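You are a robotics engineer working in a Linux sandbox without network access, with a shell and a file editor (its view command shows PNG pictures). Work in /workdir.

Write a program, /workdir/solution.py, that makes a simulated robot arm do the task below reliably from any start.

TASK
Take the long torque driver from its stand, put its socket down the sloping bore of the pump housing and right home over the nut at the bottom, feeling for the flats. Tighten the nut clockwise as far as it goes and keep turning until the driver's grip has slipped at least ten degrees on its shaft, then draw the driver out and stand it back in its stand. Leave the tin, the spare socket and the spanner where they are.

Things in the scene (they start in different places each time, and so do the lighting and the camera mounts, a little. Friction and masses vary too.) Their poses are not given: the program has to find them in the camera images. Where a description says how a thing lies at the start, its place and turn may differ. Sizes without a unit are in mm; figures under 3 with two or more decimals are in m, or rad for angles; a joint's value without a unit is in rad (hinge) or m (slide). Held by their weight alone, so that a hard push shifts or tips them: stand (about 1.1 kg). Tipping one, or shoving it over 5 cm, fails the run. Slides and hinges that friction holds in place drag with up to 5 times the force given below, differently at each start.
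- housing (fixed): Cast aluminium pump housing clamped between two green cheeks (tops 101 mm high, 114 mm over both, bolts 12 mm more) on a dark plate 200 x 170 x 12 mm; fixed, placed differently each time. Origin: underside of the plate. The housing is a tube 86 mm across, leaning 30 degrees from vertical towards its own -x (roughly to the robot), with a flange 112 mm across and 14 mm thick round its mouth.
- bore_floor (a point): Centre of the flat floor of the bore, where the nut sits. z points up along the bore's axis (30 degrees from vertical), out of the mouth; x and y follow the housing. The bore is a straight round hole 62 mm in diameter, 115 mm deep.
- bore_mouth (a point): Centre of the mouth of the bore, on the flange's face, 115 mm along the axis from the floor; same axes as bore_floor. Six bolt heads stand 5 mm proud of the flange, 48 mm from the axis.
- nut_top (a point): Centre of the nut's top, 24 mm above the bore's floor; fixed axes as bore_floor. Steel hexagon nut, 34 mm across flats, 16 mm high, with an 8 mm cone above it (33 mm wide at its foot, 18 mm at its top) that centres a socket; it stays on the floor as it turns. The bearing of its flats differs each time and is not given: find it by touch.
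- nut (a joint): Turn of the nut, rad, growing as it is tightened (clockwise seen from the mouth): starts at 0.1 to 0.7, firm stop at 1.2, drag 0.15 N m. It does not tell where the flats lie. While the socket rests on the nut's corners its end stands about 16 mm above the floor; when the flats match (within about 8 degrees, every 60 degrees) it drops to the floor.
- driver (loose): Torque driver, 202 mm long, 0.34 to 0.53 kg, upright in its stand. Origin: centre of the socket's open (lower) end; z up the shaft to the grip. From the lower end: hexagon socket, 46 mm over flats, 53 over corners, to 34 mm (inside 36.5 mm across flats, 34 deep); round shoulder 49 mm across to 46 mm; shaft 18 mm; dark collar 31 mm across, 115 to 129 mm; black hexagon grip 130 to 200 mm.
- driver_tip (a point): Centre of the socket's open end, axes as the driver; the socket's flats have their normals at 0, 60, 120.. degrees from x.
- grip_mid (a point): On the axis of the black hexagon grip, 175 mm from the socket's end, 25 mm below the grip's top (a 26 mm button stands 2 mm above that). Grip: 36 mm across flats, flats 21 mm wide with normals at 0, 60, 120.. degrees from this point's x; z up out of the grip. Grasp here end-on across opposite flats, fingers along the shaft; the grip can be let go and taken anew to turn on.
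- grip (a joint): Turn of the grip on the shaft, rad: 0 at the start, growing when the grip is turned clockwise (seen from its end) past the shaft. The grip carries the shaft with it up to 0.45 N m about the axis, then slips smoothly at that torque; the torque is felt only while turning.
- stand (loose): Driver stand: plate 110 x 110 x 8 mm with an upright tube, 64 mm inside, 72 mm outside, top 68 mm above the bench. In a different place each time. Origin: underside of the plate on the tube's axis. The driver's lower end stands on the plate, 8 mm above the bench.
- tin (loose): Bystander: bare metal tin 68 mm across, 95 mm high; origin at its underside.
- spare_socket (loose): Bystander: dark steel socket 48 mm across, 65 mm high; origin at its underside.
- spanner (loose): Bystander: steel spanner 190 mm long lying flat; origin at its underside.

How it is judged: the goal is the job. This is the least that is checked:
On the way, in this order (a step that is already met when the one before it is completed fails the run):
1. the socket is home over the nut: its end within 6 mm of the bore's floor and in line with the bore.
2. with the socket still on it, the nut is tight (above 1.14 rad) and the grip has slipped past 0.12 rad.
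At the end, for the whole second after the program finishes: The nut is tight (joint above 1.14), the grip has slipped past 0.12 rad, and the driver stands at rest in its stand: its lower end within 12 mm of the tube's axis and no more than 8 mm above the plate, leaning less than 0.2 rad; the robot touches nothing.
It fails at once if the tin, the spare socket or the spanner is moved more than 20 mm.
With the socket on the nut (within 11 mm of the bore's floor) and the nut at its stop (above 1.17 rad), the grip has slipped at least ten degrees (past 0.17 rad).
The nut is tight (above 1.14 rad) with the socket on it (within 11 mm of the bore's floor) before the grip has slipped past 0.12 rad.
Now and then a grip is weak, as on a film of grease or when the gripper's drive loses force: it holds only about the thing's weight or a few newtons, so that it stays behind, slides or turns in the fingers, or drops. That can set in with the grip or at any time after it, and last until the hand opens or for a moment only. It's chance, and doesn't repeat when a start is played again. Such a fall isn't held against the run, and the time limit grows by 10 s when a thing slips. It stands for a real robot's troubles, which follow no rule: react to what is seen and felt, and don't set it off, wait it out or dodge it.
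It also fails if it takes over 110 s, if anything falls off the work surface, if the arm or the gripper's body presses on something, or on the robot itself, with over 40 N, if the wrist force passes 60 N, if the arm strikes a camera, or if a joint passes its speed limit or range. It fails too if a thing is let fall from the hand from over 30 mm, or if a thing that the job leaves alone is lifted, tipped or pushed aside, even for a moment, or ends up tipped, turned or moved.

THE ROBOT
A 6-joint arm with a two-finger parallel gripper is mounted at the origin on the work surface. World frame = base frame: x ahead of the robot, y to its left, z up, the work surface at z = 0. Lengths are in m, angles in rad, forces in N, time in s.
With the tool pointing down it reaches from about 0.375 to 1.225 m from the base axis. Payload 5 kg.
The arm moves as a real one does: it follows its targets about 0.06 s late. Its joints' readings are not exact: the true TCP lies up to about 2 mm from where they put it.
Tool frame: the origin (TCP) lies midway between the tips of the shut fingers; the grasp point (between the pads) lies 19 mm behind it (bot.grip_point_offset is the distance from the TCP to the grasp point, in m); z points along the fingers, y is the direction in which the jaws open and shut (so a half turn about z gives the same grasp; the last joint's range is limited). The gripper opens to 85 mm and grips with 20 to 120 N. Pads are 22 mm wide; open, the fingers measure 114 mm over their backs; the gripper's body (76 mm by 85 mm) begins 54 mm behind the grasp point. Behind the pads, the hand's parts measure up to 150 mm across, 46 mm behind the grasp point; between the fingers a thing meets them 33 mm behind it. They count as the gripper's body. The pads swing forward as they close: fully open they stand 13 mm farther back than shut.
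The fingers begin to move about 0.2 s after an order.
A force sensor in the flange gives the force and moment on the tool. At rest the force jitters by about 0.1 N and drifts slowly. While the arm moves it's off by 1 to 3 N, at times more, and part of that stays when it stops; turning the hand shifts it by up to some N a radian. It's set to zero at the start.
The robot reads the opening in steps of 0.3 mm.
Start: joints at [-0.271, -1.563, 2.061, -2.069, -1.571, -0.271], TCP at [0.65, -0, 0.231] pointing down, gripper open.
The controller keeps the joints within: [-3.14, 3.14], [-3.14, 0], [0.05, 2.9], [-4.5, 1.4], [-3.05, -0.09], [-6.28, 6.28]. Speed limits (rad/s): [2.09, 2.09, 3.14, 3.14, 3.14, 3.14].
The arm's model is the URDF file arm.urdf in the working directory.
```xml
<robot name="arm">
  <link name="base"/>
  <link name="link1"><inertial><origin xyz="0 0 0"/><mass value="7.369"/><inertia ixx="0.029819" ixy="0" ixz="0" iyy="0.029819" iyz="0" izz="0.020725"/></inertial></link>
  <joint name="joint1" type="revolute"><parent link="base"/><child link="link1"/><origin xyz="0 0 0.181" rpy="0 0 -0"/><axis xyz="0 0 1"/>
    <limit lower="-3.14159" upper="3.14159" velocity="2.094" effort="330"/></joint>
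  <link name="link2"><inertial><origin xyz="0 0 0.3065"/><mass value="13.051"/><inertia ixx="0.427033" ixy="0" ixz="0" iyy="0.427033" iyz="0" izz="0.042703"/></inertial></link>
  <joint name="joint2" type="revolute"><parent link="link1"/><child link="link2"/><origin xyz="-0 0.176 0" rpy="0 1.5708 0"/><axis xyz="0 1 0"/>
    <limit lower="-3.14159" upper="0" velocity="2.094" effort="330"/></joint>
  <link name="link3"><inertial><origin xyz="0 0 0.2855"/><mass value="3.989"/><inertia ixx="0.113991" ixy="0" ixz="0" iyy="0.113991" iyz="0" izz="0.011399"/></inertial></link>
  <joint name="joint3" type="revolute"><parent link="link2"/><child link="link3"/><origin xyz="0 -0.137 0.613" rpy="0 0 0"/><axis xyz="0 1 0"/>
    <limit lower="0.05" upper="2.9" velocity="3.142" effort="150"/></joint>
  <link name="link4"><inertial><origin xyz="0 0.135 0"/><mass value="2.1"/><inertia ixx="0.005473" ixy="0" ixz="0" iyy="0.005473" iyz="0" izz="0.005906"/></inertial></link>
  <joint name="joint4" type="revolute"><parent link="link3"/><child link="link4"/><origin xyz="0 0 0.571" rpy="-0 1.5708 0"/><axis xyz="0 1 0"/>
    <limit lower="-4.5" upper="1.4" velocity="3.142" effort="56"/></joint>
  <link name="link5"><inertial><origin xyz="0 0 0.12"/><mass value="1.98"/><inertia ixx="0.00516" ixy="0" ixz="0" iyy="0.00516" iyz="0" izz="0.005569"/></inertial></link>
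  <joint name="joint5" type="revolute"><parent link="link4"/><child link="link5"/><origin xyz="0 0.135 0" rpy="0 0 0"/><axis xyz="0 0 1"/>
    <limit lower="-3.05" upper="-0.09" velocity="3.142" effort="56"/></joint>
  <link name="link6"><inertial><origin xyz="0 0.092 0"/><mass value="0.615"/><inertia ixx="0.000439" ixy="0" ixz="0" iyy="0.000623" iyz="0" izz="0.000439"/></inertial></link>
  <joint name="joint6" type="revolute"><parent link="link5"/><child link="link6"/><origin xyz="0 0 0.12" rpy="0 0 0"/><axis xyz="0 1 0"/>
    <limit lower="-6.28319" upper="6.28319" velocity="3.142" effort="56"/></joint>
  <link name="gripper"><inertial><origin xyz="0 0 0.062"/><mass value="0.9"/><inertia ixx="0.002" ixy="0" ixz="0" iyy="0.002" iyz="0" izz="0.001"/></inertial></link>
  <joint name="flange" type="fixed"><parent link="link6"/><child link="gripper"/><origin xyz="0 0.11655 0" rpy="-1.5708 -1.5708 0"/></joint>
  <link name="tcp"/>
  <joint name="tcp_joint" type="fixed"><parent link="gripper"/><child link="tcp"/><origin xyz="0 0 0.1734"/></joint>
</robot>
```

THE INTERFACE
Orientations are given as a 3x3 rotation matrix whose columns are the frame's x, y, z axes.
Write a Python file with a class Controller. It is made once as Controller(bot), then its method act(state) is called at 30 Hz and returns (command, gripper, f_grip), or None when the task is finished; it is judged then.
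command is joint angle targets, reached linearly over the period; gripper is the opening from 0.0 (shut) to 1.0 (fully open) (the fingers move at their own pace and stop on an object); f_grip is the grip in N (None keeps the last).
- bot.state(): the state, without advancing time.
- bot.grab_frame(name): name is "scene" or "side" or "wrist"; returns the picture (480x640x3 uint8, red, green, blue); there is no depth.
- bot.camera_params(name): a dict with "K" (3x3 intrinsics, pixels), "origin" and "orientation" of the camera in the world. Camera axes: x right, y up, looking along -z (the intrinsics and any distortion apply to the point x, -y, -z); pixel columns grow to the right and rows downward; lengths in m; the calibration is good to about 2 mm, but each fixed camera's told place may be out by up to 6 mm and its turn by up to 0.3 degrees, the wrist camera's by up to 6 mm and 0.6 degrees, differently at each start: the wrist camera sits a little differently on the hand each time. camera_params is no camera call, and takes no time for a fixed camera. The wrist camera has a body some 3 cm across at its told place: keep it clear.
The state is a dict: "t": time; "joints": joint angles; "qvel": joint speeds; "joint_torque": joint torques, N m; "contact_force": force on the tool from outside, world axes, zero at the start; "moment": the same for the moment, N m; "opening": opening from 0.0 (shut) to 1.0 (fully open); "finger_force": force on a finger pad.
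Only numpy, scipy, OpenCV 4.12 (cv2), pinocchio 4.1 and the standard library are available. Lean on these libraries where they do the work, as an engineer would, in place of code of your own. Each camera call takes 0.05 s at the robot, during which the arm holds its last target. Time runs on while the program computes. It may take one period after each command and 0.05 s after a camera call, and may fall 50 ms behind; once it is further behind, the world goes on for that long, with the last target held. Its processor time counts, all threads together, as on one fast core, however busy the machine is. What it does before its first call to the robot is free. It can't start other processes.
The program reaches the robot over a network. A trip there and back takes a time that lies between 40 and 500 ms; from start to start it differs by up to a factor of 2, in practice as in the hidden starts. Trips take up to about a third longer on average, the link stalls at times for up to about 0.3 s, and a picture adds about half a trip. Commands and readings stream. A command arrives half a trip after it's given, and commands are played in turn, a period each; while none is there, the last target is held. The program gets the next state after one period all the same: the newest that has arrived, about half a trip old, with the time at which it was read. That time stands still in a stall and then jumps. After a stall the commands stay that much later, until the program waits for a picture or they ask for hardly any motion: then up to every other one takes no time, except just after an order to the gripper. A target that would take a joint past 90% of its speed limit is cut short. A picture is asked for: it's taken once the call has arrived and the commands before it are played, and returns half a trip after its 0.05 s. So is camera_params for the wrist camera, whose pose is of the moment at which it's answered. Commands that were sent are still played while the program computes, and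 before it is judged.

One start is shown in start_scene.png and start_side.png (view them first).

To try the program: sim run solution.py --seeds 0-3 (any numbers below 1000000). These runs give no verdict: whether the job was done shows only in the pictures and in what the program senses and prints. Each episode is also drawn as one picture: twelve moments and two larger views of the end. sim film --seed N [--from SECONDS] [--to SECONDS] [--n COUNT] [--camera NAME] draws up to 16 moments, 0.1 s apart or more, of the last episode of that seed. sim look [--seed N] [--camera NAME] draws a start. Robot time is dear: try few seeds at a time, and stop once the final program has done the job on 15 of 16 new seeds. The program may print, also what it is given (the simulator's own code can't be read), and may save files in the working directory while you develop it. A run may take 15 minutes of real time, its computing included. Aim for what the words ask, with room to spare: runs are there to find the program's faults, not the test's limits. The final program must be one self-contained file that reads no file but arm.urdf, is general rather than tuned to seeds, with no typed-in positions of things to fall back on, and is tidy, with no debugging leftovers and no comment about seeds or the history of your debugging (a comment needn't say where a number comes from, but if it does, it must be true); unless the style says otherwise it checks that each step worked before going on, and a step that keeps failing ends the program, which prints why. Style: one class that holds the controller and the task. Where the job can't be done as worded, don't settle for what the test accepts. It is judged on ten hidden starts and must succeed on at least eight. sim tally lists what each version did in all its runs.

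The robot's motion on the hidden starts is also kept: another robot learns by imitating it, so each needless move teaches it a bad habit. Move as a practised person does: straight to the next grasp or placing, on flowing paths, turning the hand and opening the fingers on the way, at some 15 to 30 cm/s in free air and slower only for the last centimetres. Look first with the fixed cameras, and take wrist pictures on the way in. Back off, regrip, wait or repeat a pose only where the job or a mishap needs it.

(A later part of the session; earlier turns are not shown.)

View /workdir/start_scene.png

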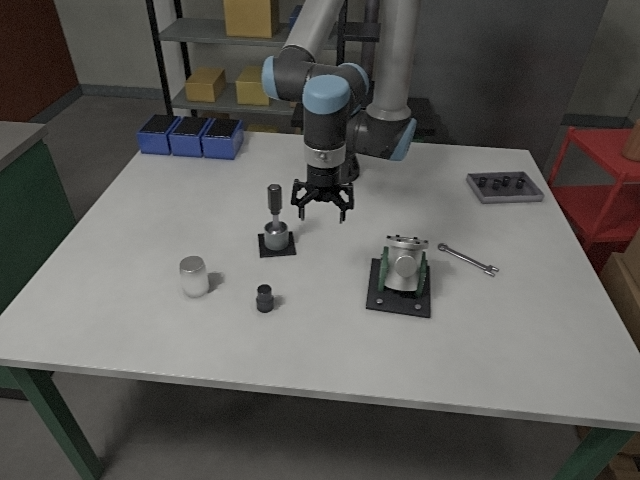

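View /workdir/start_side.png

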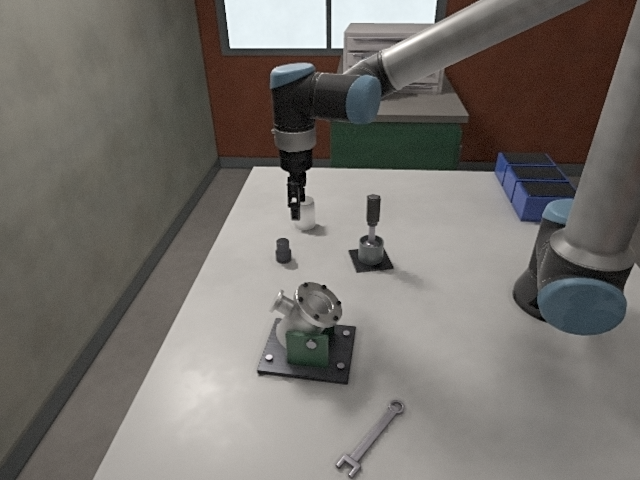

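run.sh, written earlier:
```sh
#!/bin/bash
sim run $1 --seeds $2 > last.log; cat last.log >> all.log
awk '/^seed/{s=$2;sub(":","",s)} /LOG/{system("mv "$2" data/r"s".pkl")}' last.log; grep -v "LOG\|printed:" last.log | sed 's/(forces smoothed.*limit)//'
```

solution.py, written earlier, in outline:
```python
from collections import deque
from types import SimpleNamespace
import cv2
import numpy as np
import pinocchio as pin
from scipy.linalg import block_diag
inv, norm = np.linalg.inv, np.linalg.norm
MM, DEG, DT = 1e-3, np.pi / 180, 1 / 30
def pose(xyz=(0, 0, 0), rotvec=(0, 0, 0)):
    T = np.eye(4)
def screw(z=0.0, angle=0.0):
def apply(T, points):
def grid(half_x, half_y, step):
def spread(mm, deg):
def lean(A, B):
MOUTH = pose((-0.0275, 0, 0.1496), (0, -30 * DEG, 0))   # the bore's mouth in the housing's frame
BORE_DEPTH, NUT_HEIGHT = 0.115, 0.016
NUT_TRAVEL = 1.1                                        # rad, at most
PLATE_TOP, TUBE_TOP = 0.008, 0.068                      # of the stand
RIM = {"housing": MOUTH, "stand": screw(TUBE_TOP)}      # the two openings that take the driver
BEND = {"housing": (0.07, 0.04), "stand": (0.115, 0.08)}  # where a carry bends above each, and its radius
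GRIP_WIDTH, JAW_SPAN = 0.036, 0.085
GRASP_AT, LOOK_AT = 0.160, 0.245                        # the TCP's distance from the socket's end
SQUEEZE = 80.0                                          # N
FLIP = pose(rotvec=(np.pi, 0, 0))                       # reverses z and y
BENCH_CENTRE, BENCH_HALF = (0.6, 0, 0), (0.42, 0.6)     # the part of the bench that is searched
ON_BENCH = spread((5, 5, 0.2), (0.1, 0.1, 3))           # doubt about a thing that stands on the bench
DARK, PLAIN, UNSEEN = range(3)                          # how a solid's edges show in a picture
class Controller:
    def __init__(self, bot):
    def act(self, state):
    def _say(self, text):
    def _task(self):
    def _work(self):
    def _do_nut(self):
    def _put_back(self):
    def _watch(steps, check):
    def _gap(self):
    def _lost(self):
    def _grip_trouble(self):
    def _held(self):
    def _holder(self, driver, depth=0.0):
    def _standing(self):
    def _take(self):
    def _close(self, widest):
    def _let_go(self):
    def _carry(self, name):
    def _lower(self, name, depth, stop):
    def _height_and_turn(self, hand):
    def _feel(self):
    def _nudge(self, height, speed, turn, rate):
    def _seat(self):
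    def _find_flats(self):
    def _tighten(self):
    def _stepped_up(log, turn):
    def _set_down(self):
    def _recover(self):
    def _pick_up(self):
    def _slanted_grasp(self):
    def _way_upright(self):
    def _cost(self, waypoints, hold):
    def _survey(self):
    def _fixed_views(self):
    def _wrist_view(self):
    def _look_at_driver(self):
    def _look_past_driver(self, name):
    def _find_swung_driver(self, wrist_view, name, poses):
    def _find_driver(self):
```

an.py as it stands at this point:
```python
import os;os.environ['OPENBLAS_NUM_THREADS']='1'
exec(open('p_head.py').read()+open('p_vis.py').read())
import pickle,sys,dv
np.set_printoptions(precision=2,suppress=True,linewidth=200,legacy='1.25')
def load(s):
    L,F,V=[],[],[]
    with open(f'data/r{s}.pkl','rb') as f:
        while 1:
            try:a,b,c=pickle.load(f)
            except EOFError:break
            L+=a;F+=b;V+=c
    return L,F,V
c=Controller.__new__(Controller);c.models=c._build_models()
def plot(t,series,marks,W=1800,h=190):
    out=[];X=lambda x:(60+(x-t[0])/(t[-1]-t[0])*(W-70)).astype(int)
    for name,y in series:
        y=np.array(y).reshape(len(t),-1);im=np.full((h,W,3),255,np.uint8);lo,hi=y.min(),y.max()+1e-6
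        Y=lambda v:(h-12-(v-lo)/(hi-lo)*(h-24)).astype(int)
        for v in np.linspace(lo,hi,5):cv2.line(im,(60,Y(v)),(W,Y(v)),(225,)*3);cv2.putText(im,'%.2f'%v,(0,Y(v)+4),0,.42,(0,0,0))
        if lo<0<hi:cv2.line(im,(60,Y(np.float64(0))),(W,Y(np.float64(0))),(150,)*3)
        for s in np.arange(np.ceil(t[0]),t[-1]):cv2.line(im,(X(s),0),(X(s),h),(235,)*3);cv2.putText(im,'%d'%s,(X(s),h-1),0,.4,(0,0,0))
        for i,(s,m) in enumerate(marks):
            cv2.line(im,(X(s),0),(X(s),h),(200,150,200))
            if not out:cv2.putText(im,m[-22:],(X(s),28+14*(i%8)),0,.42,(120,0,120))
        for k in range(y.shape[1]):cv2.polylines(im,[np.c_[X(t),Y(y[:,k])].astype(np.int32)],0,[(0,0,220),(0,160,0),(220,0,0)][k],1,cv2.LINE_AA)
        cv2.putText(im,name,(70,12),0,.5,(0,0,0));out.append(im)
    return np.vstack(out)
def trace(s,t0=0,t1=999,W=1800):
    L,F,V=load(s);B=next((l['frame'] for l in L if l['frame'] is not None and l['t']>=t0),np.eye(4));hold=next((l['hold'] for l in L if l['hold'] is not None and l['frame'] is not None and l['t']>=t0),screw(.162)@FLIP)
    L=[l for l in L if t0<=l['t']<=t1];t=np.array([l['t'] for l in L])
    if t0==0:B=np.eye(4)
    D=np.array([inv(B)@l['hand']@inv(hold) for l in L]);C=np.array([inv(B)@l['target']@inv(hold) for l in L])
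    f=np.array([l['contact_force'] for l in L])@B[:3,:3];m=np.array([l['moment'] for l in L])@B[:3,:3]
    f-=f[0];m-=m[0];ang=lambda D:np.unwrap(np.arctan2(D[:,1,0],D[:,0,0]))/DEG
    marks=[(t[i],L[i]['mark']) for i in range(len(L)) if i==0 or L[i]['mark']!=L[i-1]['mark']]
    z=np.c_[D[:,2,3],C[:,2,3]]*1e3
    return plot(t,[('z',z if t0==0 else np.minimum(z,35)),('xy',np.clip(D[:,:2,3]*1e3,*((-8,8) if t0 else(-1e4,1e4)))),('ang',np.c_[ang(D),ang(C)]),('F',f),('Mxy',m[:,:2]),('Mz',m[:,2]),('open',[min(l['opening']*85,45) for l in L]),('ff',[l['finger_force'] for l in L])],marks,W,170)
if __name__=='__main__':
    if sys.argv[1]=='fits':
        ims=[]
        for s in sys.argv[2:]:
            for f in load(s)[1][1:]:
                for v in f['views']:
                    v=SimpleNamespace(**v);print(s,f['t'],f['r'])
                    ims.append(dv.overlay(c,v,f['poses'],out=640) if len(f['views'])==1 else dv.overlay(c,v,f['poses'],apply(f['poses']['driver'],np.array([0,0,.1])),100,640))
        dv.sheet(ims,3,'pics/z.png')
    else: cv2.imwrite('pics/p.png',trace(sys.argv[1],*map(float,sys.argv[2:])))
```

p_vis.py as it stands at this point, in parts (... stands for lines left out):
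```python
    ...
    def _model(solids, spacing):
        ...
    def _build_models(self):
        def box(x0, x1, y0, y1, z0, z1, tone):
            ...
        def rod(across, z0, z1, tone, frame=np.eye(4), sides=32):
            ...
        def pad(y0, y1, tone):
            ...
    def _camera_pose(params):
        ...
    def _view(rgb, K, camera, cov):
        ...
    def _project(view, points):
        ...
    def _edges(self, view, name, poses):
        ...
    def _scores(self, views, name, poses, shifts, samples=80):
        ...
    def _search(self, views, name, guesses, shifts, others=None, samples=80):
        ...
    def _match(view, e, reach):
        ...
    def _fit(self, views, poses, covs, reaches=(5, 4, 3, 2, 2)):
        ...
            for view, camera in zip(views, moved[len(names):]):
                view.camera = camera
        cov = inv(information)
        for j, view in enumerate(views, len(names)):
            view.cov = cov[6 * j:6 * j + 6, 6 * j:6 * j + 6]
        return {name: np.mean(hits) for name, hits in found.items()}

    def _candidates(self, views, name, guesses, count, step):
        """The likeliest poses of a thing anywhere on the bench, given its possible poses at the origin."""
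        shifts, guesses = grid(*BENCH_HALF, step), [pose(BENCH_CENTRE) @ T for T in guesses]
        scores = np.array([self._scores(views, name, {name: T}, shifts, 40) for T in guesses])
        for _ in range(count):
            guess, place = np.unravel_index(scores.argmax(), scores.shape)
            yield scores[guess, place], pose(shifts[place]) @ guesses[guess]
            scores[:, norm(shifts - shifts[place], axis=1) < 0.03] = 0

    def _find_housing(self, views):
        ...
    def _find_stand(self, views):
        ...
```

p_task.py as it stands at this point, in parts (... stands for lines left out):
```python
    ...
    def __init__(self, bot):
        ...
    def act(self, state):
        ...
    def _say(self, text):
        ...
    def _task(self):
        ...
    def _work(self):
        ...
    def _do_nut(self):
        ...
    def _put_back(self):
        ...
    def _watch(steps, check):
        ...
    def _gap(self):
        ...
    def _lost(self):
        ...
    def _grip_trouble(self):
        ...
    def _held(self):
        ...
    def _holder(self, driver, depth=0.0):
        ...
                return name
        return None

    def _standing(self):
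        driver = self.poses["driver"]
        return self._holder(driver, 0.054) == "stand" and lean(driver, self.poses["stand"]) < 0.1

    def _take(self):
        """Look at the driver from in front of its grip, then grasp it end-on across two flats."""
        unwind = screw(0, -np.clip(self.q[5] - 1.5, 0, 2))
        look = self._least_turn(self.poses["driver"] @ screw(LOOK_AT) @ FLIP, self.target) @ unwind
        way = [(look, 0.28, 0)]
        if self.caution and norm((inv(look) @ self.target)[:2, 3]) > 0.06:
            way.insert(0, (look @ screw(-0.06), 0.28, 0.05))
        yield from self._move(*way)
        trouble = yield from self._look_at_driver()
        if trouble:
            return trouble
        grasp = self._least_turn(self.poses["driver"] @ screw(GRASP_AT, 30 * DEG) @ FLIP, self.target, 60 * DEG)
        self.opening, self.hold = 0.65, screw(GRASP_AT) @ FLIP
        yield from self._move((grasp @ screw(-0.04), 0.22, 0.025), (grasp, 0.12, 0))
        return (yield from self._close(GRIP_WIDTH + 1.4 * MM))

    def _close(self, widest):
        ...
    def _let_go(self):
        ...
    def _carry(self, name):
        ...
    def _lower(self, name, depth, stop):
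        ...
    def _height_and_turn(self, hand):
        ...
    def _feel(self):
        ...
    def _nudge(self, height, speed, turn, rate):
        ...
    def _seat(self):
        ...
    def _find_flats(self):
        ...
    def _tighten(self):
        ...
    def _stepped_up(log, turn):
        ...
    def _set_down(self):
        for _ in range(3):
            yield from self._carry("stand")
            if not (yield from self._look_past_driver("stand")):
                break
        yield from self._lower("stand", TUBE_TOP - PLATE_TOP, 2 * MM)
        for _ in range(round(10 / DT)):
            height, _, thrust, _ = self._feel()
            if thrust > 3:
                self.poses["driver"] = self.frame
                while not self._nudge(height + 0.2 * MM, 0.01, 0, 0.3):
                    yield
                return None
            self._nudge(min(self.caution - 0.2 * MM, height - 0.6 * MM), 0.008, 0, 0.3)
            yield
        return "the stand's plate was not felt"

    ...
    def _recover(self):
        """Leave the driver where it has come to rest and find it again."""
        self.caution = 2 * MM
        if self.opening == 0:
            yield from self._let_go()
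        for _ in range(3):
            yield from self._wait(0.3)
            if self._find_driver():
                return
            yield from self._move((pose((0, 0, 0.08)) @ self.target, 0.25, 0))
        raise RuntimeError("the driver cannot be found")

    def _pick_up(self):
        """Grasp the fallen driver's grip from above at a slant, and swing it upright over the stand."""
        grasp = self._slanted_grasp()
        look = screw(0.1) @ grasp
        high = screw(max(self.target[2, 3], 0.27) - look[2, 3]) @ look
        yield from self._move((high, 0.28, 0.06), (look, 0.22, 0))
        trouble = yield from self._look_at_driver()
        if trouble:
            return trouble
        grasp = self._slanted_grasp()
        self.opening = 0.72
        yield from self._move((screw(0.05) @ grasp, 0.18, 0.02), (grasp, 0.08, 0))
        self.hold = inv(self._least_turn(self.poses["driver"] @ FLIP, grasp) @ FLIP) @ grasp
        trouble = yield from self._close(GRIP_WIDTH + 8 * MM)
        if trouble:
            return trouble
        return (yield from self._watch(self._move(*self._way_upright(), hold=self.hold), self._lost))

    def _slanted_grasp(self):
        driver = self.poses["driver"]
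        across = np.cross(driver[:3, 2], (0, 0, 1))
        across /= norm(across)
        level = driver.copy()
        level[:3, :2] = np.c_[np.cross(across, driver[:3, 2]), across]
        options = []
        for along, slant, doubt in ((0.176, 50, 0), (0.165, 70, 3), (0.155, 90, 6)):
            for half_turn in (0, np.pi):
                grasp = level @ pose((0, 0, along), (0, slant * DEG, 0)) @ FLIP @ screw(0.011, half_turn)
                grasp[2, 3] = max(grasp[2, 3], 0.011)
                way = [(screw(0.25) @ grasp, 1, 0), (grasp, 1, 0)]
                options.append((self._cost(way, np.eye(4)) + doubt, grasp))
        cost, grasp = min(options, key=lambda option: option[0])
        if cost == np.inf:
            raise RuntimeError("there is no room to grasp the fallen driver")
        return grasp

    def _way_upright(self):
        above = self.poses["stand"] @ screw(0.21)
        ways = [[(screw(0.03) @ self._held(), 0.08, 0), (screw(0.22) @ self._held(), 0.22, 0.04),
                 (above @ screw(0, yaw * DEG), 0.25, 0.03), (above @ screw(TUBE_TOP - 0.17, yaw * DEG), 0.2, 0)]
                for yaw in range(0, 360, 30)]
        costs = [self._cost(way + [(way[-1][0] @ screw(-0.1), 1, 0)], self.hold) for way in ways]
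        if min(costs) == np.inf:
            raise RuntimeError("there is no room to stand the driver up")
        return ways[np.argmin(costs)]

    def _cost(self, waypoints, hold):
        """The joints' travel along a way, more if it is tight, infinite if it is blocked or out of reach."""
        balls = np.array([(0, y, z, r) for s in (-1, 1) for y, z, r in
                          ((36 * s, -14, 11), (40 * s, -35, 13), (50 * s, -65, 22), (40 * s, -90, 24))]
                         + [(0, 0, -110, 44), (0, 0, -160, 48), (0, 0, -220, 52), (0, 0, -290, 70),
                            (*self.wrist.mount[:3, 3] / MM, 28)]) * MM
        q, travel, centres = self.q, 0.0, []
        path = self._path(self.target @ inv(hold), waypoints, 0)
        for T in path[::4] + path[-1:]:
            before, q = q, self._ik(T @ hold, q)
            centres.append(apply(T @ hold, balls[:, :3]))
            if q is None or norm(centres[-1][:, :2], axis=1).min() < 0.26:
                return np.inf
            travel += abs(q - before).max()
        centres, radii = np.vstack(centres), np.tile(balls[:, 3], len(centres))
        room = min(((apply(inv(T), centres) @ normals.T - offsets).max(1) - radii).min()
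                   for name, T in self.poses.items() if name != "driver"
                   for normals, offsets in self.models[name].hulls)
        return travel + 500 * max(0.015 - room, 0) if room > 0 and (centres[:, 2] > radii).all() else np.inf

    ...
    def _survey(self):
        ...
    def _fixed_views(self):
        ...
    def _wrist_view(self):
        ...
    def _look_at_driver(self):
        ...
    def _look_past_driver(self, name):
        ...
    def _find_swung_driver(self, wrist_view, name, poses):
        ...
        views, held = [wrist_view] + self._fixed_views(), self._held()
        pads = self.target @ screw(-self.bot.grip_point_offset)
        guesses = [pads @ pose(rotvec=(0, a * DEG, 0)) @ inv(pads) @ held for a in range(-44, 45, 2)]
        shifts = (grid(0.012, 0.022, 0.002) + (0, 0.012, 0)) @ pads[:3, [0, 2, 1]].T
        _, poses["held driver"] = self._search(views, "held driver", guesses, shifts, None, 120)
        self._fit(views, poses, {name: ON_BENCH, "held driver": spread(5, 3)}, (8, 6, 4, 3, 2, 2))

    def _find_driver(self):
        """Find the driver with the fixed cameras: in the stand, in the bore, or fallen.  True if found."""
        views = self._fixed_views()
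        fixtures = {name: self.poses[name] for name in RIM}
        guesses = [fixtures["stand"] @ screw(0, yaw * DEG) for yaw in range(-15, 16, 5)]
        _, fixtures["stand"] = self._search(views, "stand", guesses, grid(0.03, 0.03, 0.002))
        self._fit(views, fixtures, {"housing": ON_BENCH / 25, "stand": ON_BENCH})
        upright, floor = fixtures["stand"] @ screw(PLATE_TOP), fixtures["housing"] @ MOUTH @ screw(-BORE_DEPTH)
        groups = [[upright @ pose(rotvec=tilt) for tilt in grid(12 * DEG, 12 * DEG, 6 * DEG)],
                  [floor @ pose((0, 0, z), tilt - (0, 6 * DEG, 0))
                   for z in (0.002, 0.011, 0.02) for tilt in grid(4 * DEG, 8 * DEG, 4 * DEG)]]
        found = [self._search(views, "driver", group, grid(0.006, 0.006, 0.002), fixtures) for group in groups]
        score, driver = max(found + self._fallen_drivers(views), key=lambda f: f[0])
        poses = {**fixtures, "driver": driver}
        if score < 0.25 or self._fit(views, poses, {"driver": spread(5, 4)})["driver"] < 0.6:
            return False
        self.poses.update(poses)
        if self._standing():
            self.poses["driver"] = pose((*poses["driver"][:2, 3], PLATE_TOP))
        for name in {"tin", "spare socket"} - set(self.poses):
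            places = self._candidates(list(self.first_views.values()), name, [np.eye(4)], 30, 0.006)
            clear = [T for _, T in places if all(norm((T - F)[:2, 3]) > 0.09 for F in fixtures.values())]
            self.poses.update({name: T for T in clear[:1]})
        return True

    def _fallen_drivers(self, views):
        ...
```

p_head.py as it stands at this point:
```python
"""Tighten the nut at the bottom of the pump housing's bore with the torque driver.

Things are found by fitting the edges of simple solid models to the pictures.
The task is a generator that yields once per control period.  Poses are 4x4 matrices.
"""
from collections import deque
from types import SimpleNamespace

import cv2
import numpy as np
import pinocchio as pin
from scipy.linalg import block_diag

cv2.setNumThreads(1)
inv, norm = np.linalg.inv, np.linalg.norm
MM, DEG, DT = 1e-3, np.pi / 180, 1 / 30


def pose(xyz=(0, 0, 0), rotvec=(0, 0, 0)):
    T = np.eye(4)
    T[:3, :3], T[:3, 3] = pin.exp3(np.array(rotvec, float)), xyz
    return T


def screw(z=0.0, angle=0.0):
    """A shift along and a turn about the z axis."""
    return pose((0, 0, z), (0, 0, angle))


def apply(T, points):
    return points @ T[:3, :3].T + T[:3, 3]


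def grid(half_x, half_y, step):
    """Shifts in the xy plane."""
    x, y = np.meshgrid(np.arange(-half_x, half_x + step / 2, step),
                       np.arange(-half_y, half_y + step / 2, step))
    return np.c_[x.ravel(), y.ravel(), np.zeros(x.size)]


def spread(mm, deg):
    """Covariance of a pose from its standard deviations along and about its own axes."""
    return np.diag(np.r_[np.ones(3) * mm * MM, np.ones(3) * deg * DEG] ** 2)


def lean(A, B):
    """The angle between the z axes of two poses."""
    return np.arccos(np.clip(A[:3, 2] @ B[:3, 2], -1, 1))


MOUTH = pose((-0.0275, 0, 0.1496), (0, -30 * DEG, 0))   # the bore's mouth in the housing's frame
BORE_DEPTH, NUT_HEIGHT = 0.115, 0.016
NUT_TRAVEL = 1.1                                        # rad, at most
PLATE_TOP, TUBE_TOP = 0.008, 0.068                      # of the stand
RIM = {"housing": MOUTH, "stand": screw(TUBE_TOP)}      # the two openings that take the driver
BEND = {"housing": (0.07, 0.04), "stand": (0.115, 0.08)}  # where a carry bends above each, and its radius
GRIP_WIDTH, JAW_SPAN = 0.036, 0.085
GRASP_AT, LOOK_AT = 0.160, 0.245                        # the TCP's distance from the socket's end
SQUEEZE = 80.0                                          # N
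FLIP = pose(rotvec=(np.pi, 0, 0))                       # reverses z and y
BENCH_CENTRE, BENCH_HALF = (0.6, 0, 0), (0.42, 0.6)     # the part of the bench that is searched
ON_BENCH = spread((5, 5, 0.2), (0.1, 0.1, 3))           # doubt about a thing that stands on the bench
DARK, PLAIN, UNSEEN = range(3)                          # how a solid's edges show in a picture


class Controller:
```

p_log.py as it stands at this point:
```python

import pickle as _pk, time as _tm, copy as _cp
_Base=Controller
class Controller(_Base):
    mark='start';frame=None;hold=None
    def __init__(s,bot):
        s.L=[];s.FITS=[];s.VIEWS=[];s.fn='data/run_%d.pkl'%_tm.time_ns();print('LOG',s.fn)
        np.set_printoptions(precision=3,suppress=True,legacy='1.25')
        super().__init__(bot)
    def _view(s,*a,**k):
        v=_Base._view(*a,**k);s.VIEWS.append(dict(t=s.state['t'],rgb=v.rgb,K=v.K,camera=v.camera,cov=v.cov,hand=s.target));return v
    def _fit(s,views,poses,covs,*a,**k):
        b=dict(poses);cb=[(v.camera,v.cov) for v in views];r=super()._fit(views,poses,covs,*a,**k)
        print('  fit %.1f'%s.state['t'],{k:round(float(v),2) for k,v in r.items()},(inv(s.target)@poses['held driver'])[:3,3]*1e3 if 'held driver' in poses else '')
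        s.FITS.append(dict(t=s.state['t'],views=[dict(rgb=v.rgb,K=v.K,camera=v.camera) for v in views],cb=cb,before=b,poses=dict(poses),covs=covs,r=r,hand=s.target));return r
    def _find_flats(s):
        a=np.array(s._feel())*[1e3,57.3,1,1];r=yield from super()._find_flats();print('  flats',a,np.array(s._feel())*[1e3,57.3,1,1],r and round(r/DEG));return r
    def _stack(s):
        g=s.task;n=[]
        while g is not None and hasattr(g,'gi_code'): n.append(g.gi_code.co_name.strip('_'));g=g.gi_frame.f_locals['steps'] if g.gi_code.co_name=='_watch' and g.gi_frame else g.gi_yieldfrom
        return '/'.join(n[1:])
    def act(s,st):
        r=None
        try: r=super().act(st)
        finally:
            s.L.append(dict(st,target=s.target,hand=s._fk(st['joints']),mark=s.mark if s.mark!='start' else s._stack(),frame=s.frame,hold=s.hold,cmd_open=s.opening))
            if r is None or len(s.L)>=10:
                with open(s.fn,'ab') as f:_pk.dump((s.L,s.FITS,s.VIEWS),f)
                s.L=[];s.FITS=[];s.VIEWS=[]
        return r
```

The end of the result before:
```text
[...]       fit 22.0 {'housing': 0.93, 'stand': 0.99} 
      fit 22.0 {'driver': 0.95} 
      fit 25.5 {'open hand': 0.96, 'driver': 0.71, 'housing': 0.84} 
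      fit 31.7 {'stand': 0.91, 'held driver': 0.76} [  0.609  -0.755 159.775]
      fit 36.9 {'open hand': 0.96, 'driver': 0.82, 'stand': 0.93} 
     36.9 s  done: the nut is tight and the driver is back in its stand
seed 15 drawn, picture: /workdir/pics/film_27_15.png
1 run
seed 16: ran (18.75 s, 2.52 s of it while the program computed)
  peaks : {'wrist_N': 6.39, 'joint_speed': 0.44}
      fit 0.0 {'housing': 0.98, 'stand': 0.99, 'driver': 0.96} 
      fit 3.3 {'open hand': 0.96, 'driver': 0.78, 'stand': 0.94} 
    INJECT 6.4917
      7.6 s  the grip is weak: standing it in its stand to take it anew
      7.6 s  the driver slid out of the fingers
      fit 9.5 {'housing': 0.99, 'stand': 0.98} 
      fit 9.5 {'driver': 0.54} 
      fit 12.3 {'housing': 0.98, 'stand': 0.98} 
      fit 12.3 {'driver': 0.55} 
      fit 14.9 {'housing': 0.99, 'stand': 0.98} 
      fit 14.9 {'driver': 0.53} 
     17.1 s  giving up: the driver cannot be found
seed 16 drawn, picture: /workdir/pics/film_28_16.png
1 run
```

```bash
cd /workdir; sed -i "s/m.endswith('close')/'close' in m/" inj.sh; python3 - <<'E'
s=open('an.py').read()
s=s.replace("                for v in f['views']:","                d=f['poses'].get('driver',f['poses'].get('held driver'))\n                if d is None or f['t']<float(os.environ.get('T0',0)) or len(ims)>=9: continue\n                for v in f['views']:").replace("if len(f['views'])==1 else","if v.K[0,0]>470 else").replace("apply(f['poses']['driver'],","apply(d,")
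open('an.py','w').write(s)
E
T0=12.5 python3 an.py fits 16
```

View /workdir/pics/z.png

View /workdir/pics/film_28_16.png

```text
16 14.8583 {'driver': 0.5339805825242718}
16 14.8583 {'driver': 0.5339805825242718}
```

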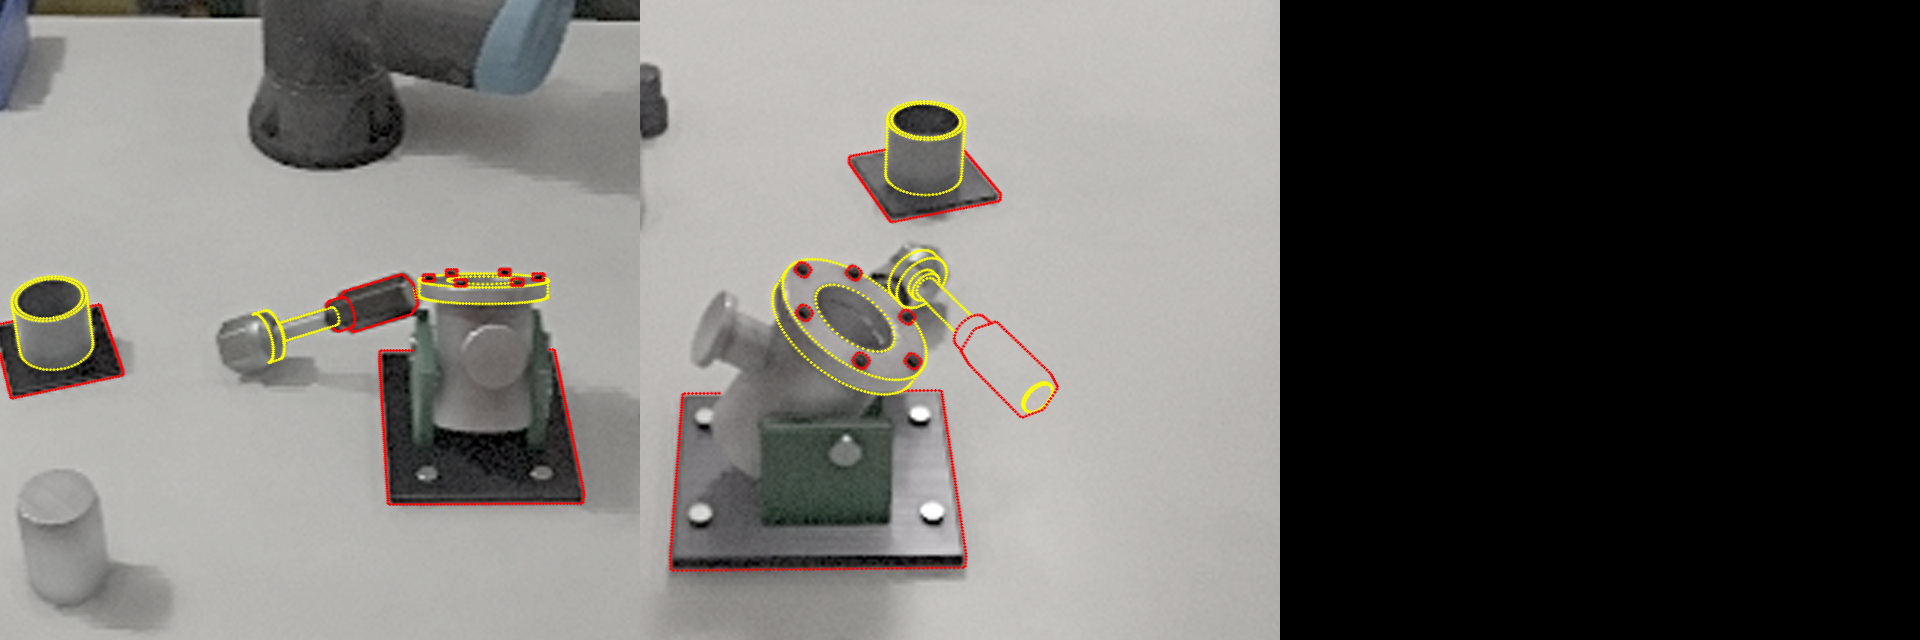

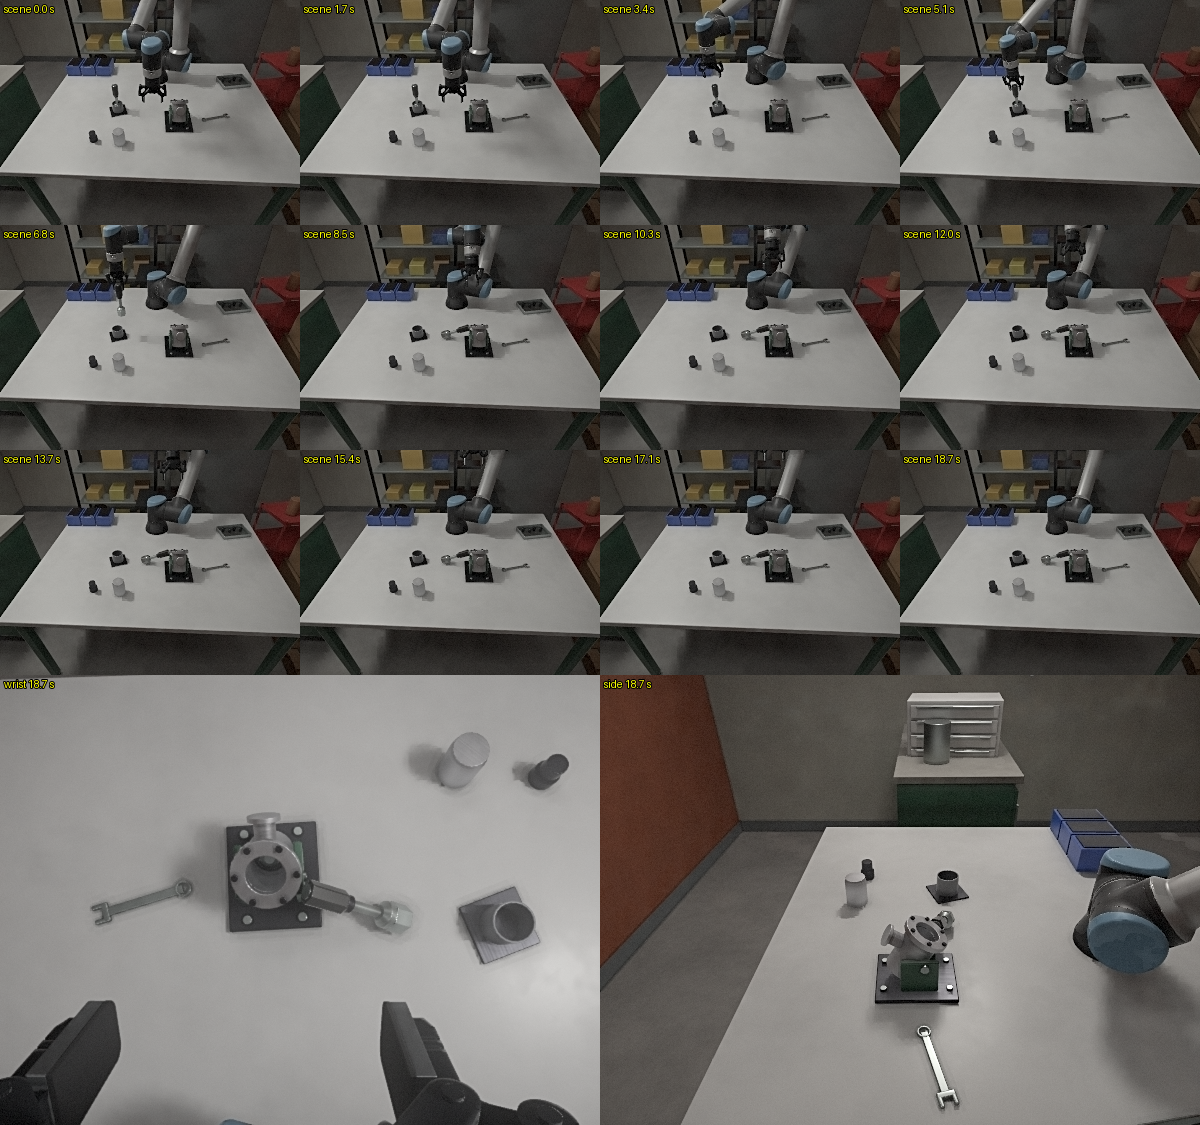

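```bash
cd /workdir; python3 - <<'E'
s=open('p_vis.py').read()
s=s.replace("def _candidates(self, views, name, guesses, count, step):","def _candidates(self, views, name, guesses, count, step, centre=BENCH_CENTRE, half=BENCH_HALF):").replace("grid(*BENCH_HALF, step), [pose(BENCH_CENTRE) @ T","grid(*half, step), [pose(centre) @ T").replace("a thing anywhere on the bench","a thing on the bench")
open('p_vis.py','w').write(s)
s=open('p_task.py').read()
a=s.index('        for _ in range(3):\n            yield from self._wait(0.3)');b=s.index('        raise RuntimeError("the driver cannot be found")')
s=s[:a]+'''        here = (self.target @ screw(LOOK_AT))[:3, 3]
        stand, housing = (self.poses[name][:3, 3] for name in ("stand", "housing"))
        if (yield from self._find_driver(None)):
            return
        for place in (here, (stand + housing) / 2, stand):
            lookout = self._unwound(pose((*place[:2], 0.42)) @ FLIP)
            yield from self._move((screw(0.03) @ self.target, 0.25, 0.03), (lookout, 0.25, 0))
            if (yield from self._find_driver(place * (1, 1, 0))):
                return
'''+s[b:]
s=s.replace('''        unwind = screw(0, -np.clip(self.q[5] - 1.5, 0, 2))
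        look = self._least_turn(self.poses["driver"] @ screw(LOOK_AT) @ FLIP, self.target) @ unwind
''','''        look = self._unwound(self.poses["driver"] @ screw(LOOK_AT) @ FLIP)
''').replace('''    def _take(self):''','''    def _unwound(self, hand):
        """A pose of the hand turned as the hand now is, less what the last joint is wound up too far."""
        excess = self.q[5] - np.clip(self.q[5], -2.5, 1.5)
        return self._least_turn(hand, self.target) @ screw(0, -np.clip(excess, -2.2, 2.2))

    def _take(self):''')
a=s.index('        for along, slant, doubt');b=s.index('        cost, grasp = min')
s=s[:a]+'''        for (along, slant), roll, half_turn in product(((0.176, 50), (0.168, 70), (0.16, 90), (0.143, 90)),
                                                       (0, -25, 25), (0, np.pi)):
            grasp = level @ screw(along, roll * DEG) @ pose(rotvec=(0, slant * DEG, 0)) @ FLIP @ screw(0.011, half_turn)
            grasp[2, 3] = max(grasp[2, 3], 0.011)
            way = [(screw(0.25) @ grasp, 1, 0), (grasp @ screw(-0.06), 0.1, 0), (grasp, 0.1, 0)]
            options.append((self._cost(way, np.eye(4)) + (slant + abs(roll)) / 7 - 50 * along, grasp))
'''+s[b:]
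s=s.replace("look = screw(0.1) @ grasp","look = screw(0.04) @ grasp @ screw(-0.08)").replace("(screw(0.05) @ grasp, 0.18, 0.02)","(grasp @ screw(-0.055), 0.18, 0.02)")
s=s.replace("(screw(0.03) @ self._held(), 0.08, 0), (screw(0.22) @ self._held(), 0.22, 0.04)","(free, 0.08, 0.015), (screw(0.2) @ free, 0.22, 0.04)").replace('''        above = self.poses["stand"]''','''        free = screw(0.015) @ self.target @ screw(-0.025) @ inv(self.hold)
        above = self.poses["stand"]''')
a=s.index('        q, travel, centres = self.q');b=s.index('        room = min(')
s=s[:a]+'''        q, travel, centres, arm_radius = self.q, 0.0, [], 0.065
        path = self._path(self.target @ inv(hold), waypoints, 0)
        for T in path[::4] + path[-1:]:
            before, q = q, self._ik(T @ hold, q)
            if q is None:
                return np.inf
            elbow, *wrist = (self.arm_data.oMi[j].translation for j in (3, 4, 5, 6))
            hand, forearm = apply(T @ hold, balls[:, :3]), np.linspace(elbow, wrist[0], 10)
            if (norm(hand[:, None] - forearm, axis=2).min(1) < balls[:, 3] + arm_radius).any() \\
                    or norm(hand[:, :2], axis=1).min() < 0.24:
                return np.inf
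            centres.append(np.vstack([hand, forearm, wrist[1:]]))
            travel += abs(q - before).max()
        centres, radii = np.vstack(centres), np.tile(np.r_[balls[:, 3], [arm_radius] * 12], len(centres))
'''+s[b:]
s=s.replace(" (0, 0, -290, 70),","")
a=s.index('    def _find_driver');
s=s[:a]+'''    def _find_driver(self, place):
        """Find the driver in the stand or the bore or, if a place is given, fallen near it.  True if found."""
        views = [(yield from self._wrist_view())] + self._fixed_views()
        fixtures = {name: self.poses[name] for name in RIM}
        guesses = [fixtures["stand"] @ screw(0, yaw * DEG) for yaw in range(-15, 16, 5)]
        _, fixtures["stand"] = self._search(views[1:], "stand", guesses, grid(0.03, 0.03, 0.002))
        self._fit(views[1:], fixtures, {"housing": ON_BENCH / 25, "stand": ON_BENCH})
        self.poses.update(fixtures)
        fixtures["open hand"] = self.target
        upright, floor = fixtures["stand"] @ screw(PLATE_TOP), fixtures["housing"] @ MOUTH @ screw(-BORE_DEPTH)
        groups = [[upright @ pose(rotvec=tilt) for tilt in grid(12 * DEG, 12 * DEG, 6 * DEG)],
                  [floor @ pose((0, 0, z), tilt - (0, 6 * DEG, 0))
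                   for z in (0.002, 0.011, 0.02) for tilt in grid(4 * DEG, 8 * DEG, 4 * DEG)]]
        if place is not None:
            groups += self._fallen_guesses(views, place)
        found = []
        for guesses in groups:
            poses = {**fixtures, "driver": self._search(views, "driver", guesses, grid(0.012, 0.012, 0.003), fixtures)[1]}
            share = self._fit([copy(view) for view in views], poses, {"driver": spread(8, (5, 5, 15))},
                              (10, 8, 6, 4, 3, 2))["driver"]
            score = self._scores(views, "driver", poses, grid(0.002, 0.002, 0.002), 160).max()
            found.append((score * (share > 0.6), poses["driver"]))
        score, driver = max(found, key=lambda f: f[0])
        if score < 0.2:
            return False
        self.poses["driver"] = driver
        if self._standing():
            self.poses["driver"] = pose((*(driver @ screw(0.13))[:2, 3], PLATE_TOP))
        elif not self._holder(driver):
            self._find_bystanders()
        return True

    def _fallen_guesses(self, views, place):
        """Groups of likely poses of a driver that lies or leans where the bench has changed since the start."""
        views = [copy(view) for view in views]
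        for view, first in zip(views[1:], self.first_views.values()):
            changed = abs(cv2.blur(np.log((view.grey + 20) / (first.grey + 20)), (3, 3))) > 0.15
            view.slope = view.slope * cv2.dilate(changed.astype(np.uint8), np.ones((9, 9), np.uint8))[..., None]
        guesses = [screw(0.025, yaw * DEG) @ pose((-0.1, 0, 0), (0, tilt * DEG, 0))
                   for yaw in range(0, 360, 10) for tilt in (91, 78, 64, 48, 30)]
        middle = screw(0.14)
        return [[screw(z) @ T @ middle @ pose(rotvec=tilt) @ inv(middle)
                 for tilt in grid(7 * DEG, 7 * DEG, 7 * DEG) for z in (-0.01, 0, 0.01)]
                for _, T in self._candidates(views, "driver", guesses, 6, 0.008, place, (0.3, 0.3))]

    def _find_bystanders(self):
        """Add the two tall bystanders to the known poses, so that the hand can keep clear of them."""
        for name in ("spare socket", "tin"):
            if name not in self.poses:
                places = self._candidates(list(self.first_views.values()), name, [np.eye(4)], 30, 0.005)
                clear = [T for _, T in places if all(norm((T - other)[:2, 3]) > 0.06 for key, other in self.poses.items()
                                                     if key != "driver")]
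                self.poses[name] = clear[0]

'''
open('p_task.py','w').write(s)
s=open('p_head.py').read().replace("from types","from copy import copy\nfrom itertools import product\nfrom types");open('p_head.py','w').write(s)
s=open('p_log.py').read().replace("        s.FITS.append(","        if list(covs)!=['driver'] or r['driver']>.6: s.FITS.append(");open('p_log.py','w').write(s)
E
. ./inj.sh; cat > t7.py <<'E'
from an import *
import solution
ims=[]
for s in range(2,17):
    f=load(s)[1][0];k=solution.Controller.__new__(solution.Controller);k.models=c.models;k.poses=dict(f['poses'])
    k.first_views={i:k._view(v['rgb'],v['K'],v['camera'],None) for i,v in enumerate(f['views'])};k._find_bystanders()
    ims.append(dv.overlay(c,k.first_views[0],{n:k.poses[n] for n in('tin','spare socket')},(.6,-.15,0),150,380))
dv.sheet(ims,5,'pics/p.png')
E
python3 t7.py; ./run.sh inj_b.py 16;  T0=7 python3 an.py fits 16 >/dev/null
```

View /workdir/pics/p.png

View /workdir/pics/z.png

```text
seed 16: stopped at 11.04 s: the program stopped with an error, or used up its computing time (11.04 s, 0.37 s of it while the program computed)
  peaks : {'wrist_N': 6.68, 'joint_speed': 0.44}
    Traceback (most recent call last):
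      File "/workdir/inj_b.py", line 950, in act
        r=super().act(st)
      File "/workdir/inj_b.py", line 935, in act
        try: r=super().act(st)
               ~~~~~~~~~~~^^^^
      File "/workdir/inj_b.py", line 95, in act
        next(self.task)
        ~~~~^^^^^^^^^^^
      File "/workdir/inj_b.py", line 120, in _task
        yield from self._recover()
      File "/workdir/inj_b.py", line 375, in _recover
        if (yield from self._find_driver(None)):
            ^^^^^^^^^^^^^^^^^^^^^^^^^^^^^^^^^^
      File "/workdir/inj_b.py", line 567, in _find_driver
        share = self._fit([copy(view) for view in views], poses, {"driver": spread(8, (5, 5, 15))},
                ~~~~~~~~~~~~~~~~~~~~~~~~~~~~~~~~~~~~~~~~~~~~~~~~~~~~~~~~~~~~~~~~~~~~~~~~~~~~~~~~~~~
    TypeError: 'NoneType' object is not subscriptable
      fit 0.0 {'housing': 0.98, 'stand': 0.99, 'driver': 0.96} 
      fit 3.2 {'open hand': 0.96, 'driver': 0.77, 'stand': 0.93} 
    INJECT 6.5083
      7.6 s  the grip is weak: standing it in its stand to take it anew
      7.6 s  the driver slid out of the fingers
      fit 9.5 {'housing': 0.99, 'stand': 0.97} 
      fit 9.5 {'driver': 0.07} 
seed 16 drawn, picture: /workdir/pics/film_29_16.png
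1 run
Traceback (most recent call last):
  File "/workdir/t7.py", line 6, in <module>
    k.first_views={i:k._view(v['rgb'],v['K'],v['camera'],None) for i,v in enumerate(f['views'])};k._find_bystanders()
                                                                                                 ~~~~~~~~~~~~~~~~~~^^
  File "/workdir/solution.py", line 599, in _find_bystanders
    clear = [T for _, T in places if all(norm((T - other)[:2, 3]) > 0.06 for key, other in self.poses.items()
                           ^^^^^^
  File "/workdir/solution.py", line 811, in _candidates
    scores = np.array([self._scores(views, name, {name: T}, shifts, 40) for T in guesses])
                       ~~~~~~~~~~~~^^^^^^^^^^^^^^^^^^^^^^^^^^^^^^^^^^^^
  File "/workdir/solution.py", line 738, in _scores
    slope = cv2.remap(view.slope, u / w, v / w, cv2.INTER_NEAREST)
cv2.error: OpenCV(4.12.0) /io/opencv/modules/imgproc/src/imgwarp.cpp:1713: error: (-215:Assertion failed) dst.cols < SHRT_MAX && dst.rows < SHRT_MAX && src.cols < SHRT_MAX && src.rows < SHRT_MAX in function 'remap'

Traceback (most recent call last):
  File "/workdir/an.py", line 48, in <module>
    dv.sheet(ims,3,'pics/z.png')
    ~~~~~~~~^^^^^^^^^^^^^^^^^^^^
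  File "/workdir/dv.py", line 15, in sheet
    cv2.imwrite(f,np.vstack([np.hstack(ims[i:i+n]) for i in range(0,len(ims),n)]))
                  ~~~~~~~~~^^^^^^^^^^^^^^^^^^^^^^^^^^^^^^^^^^^^^^^^^^^^^^^^^^^^^^
ValueError: need at least one array to concatenate
```

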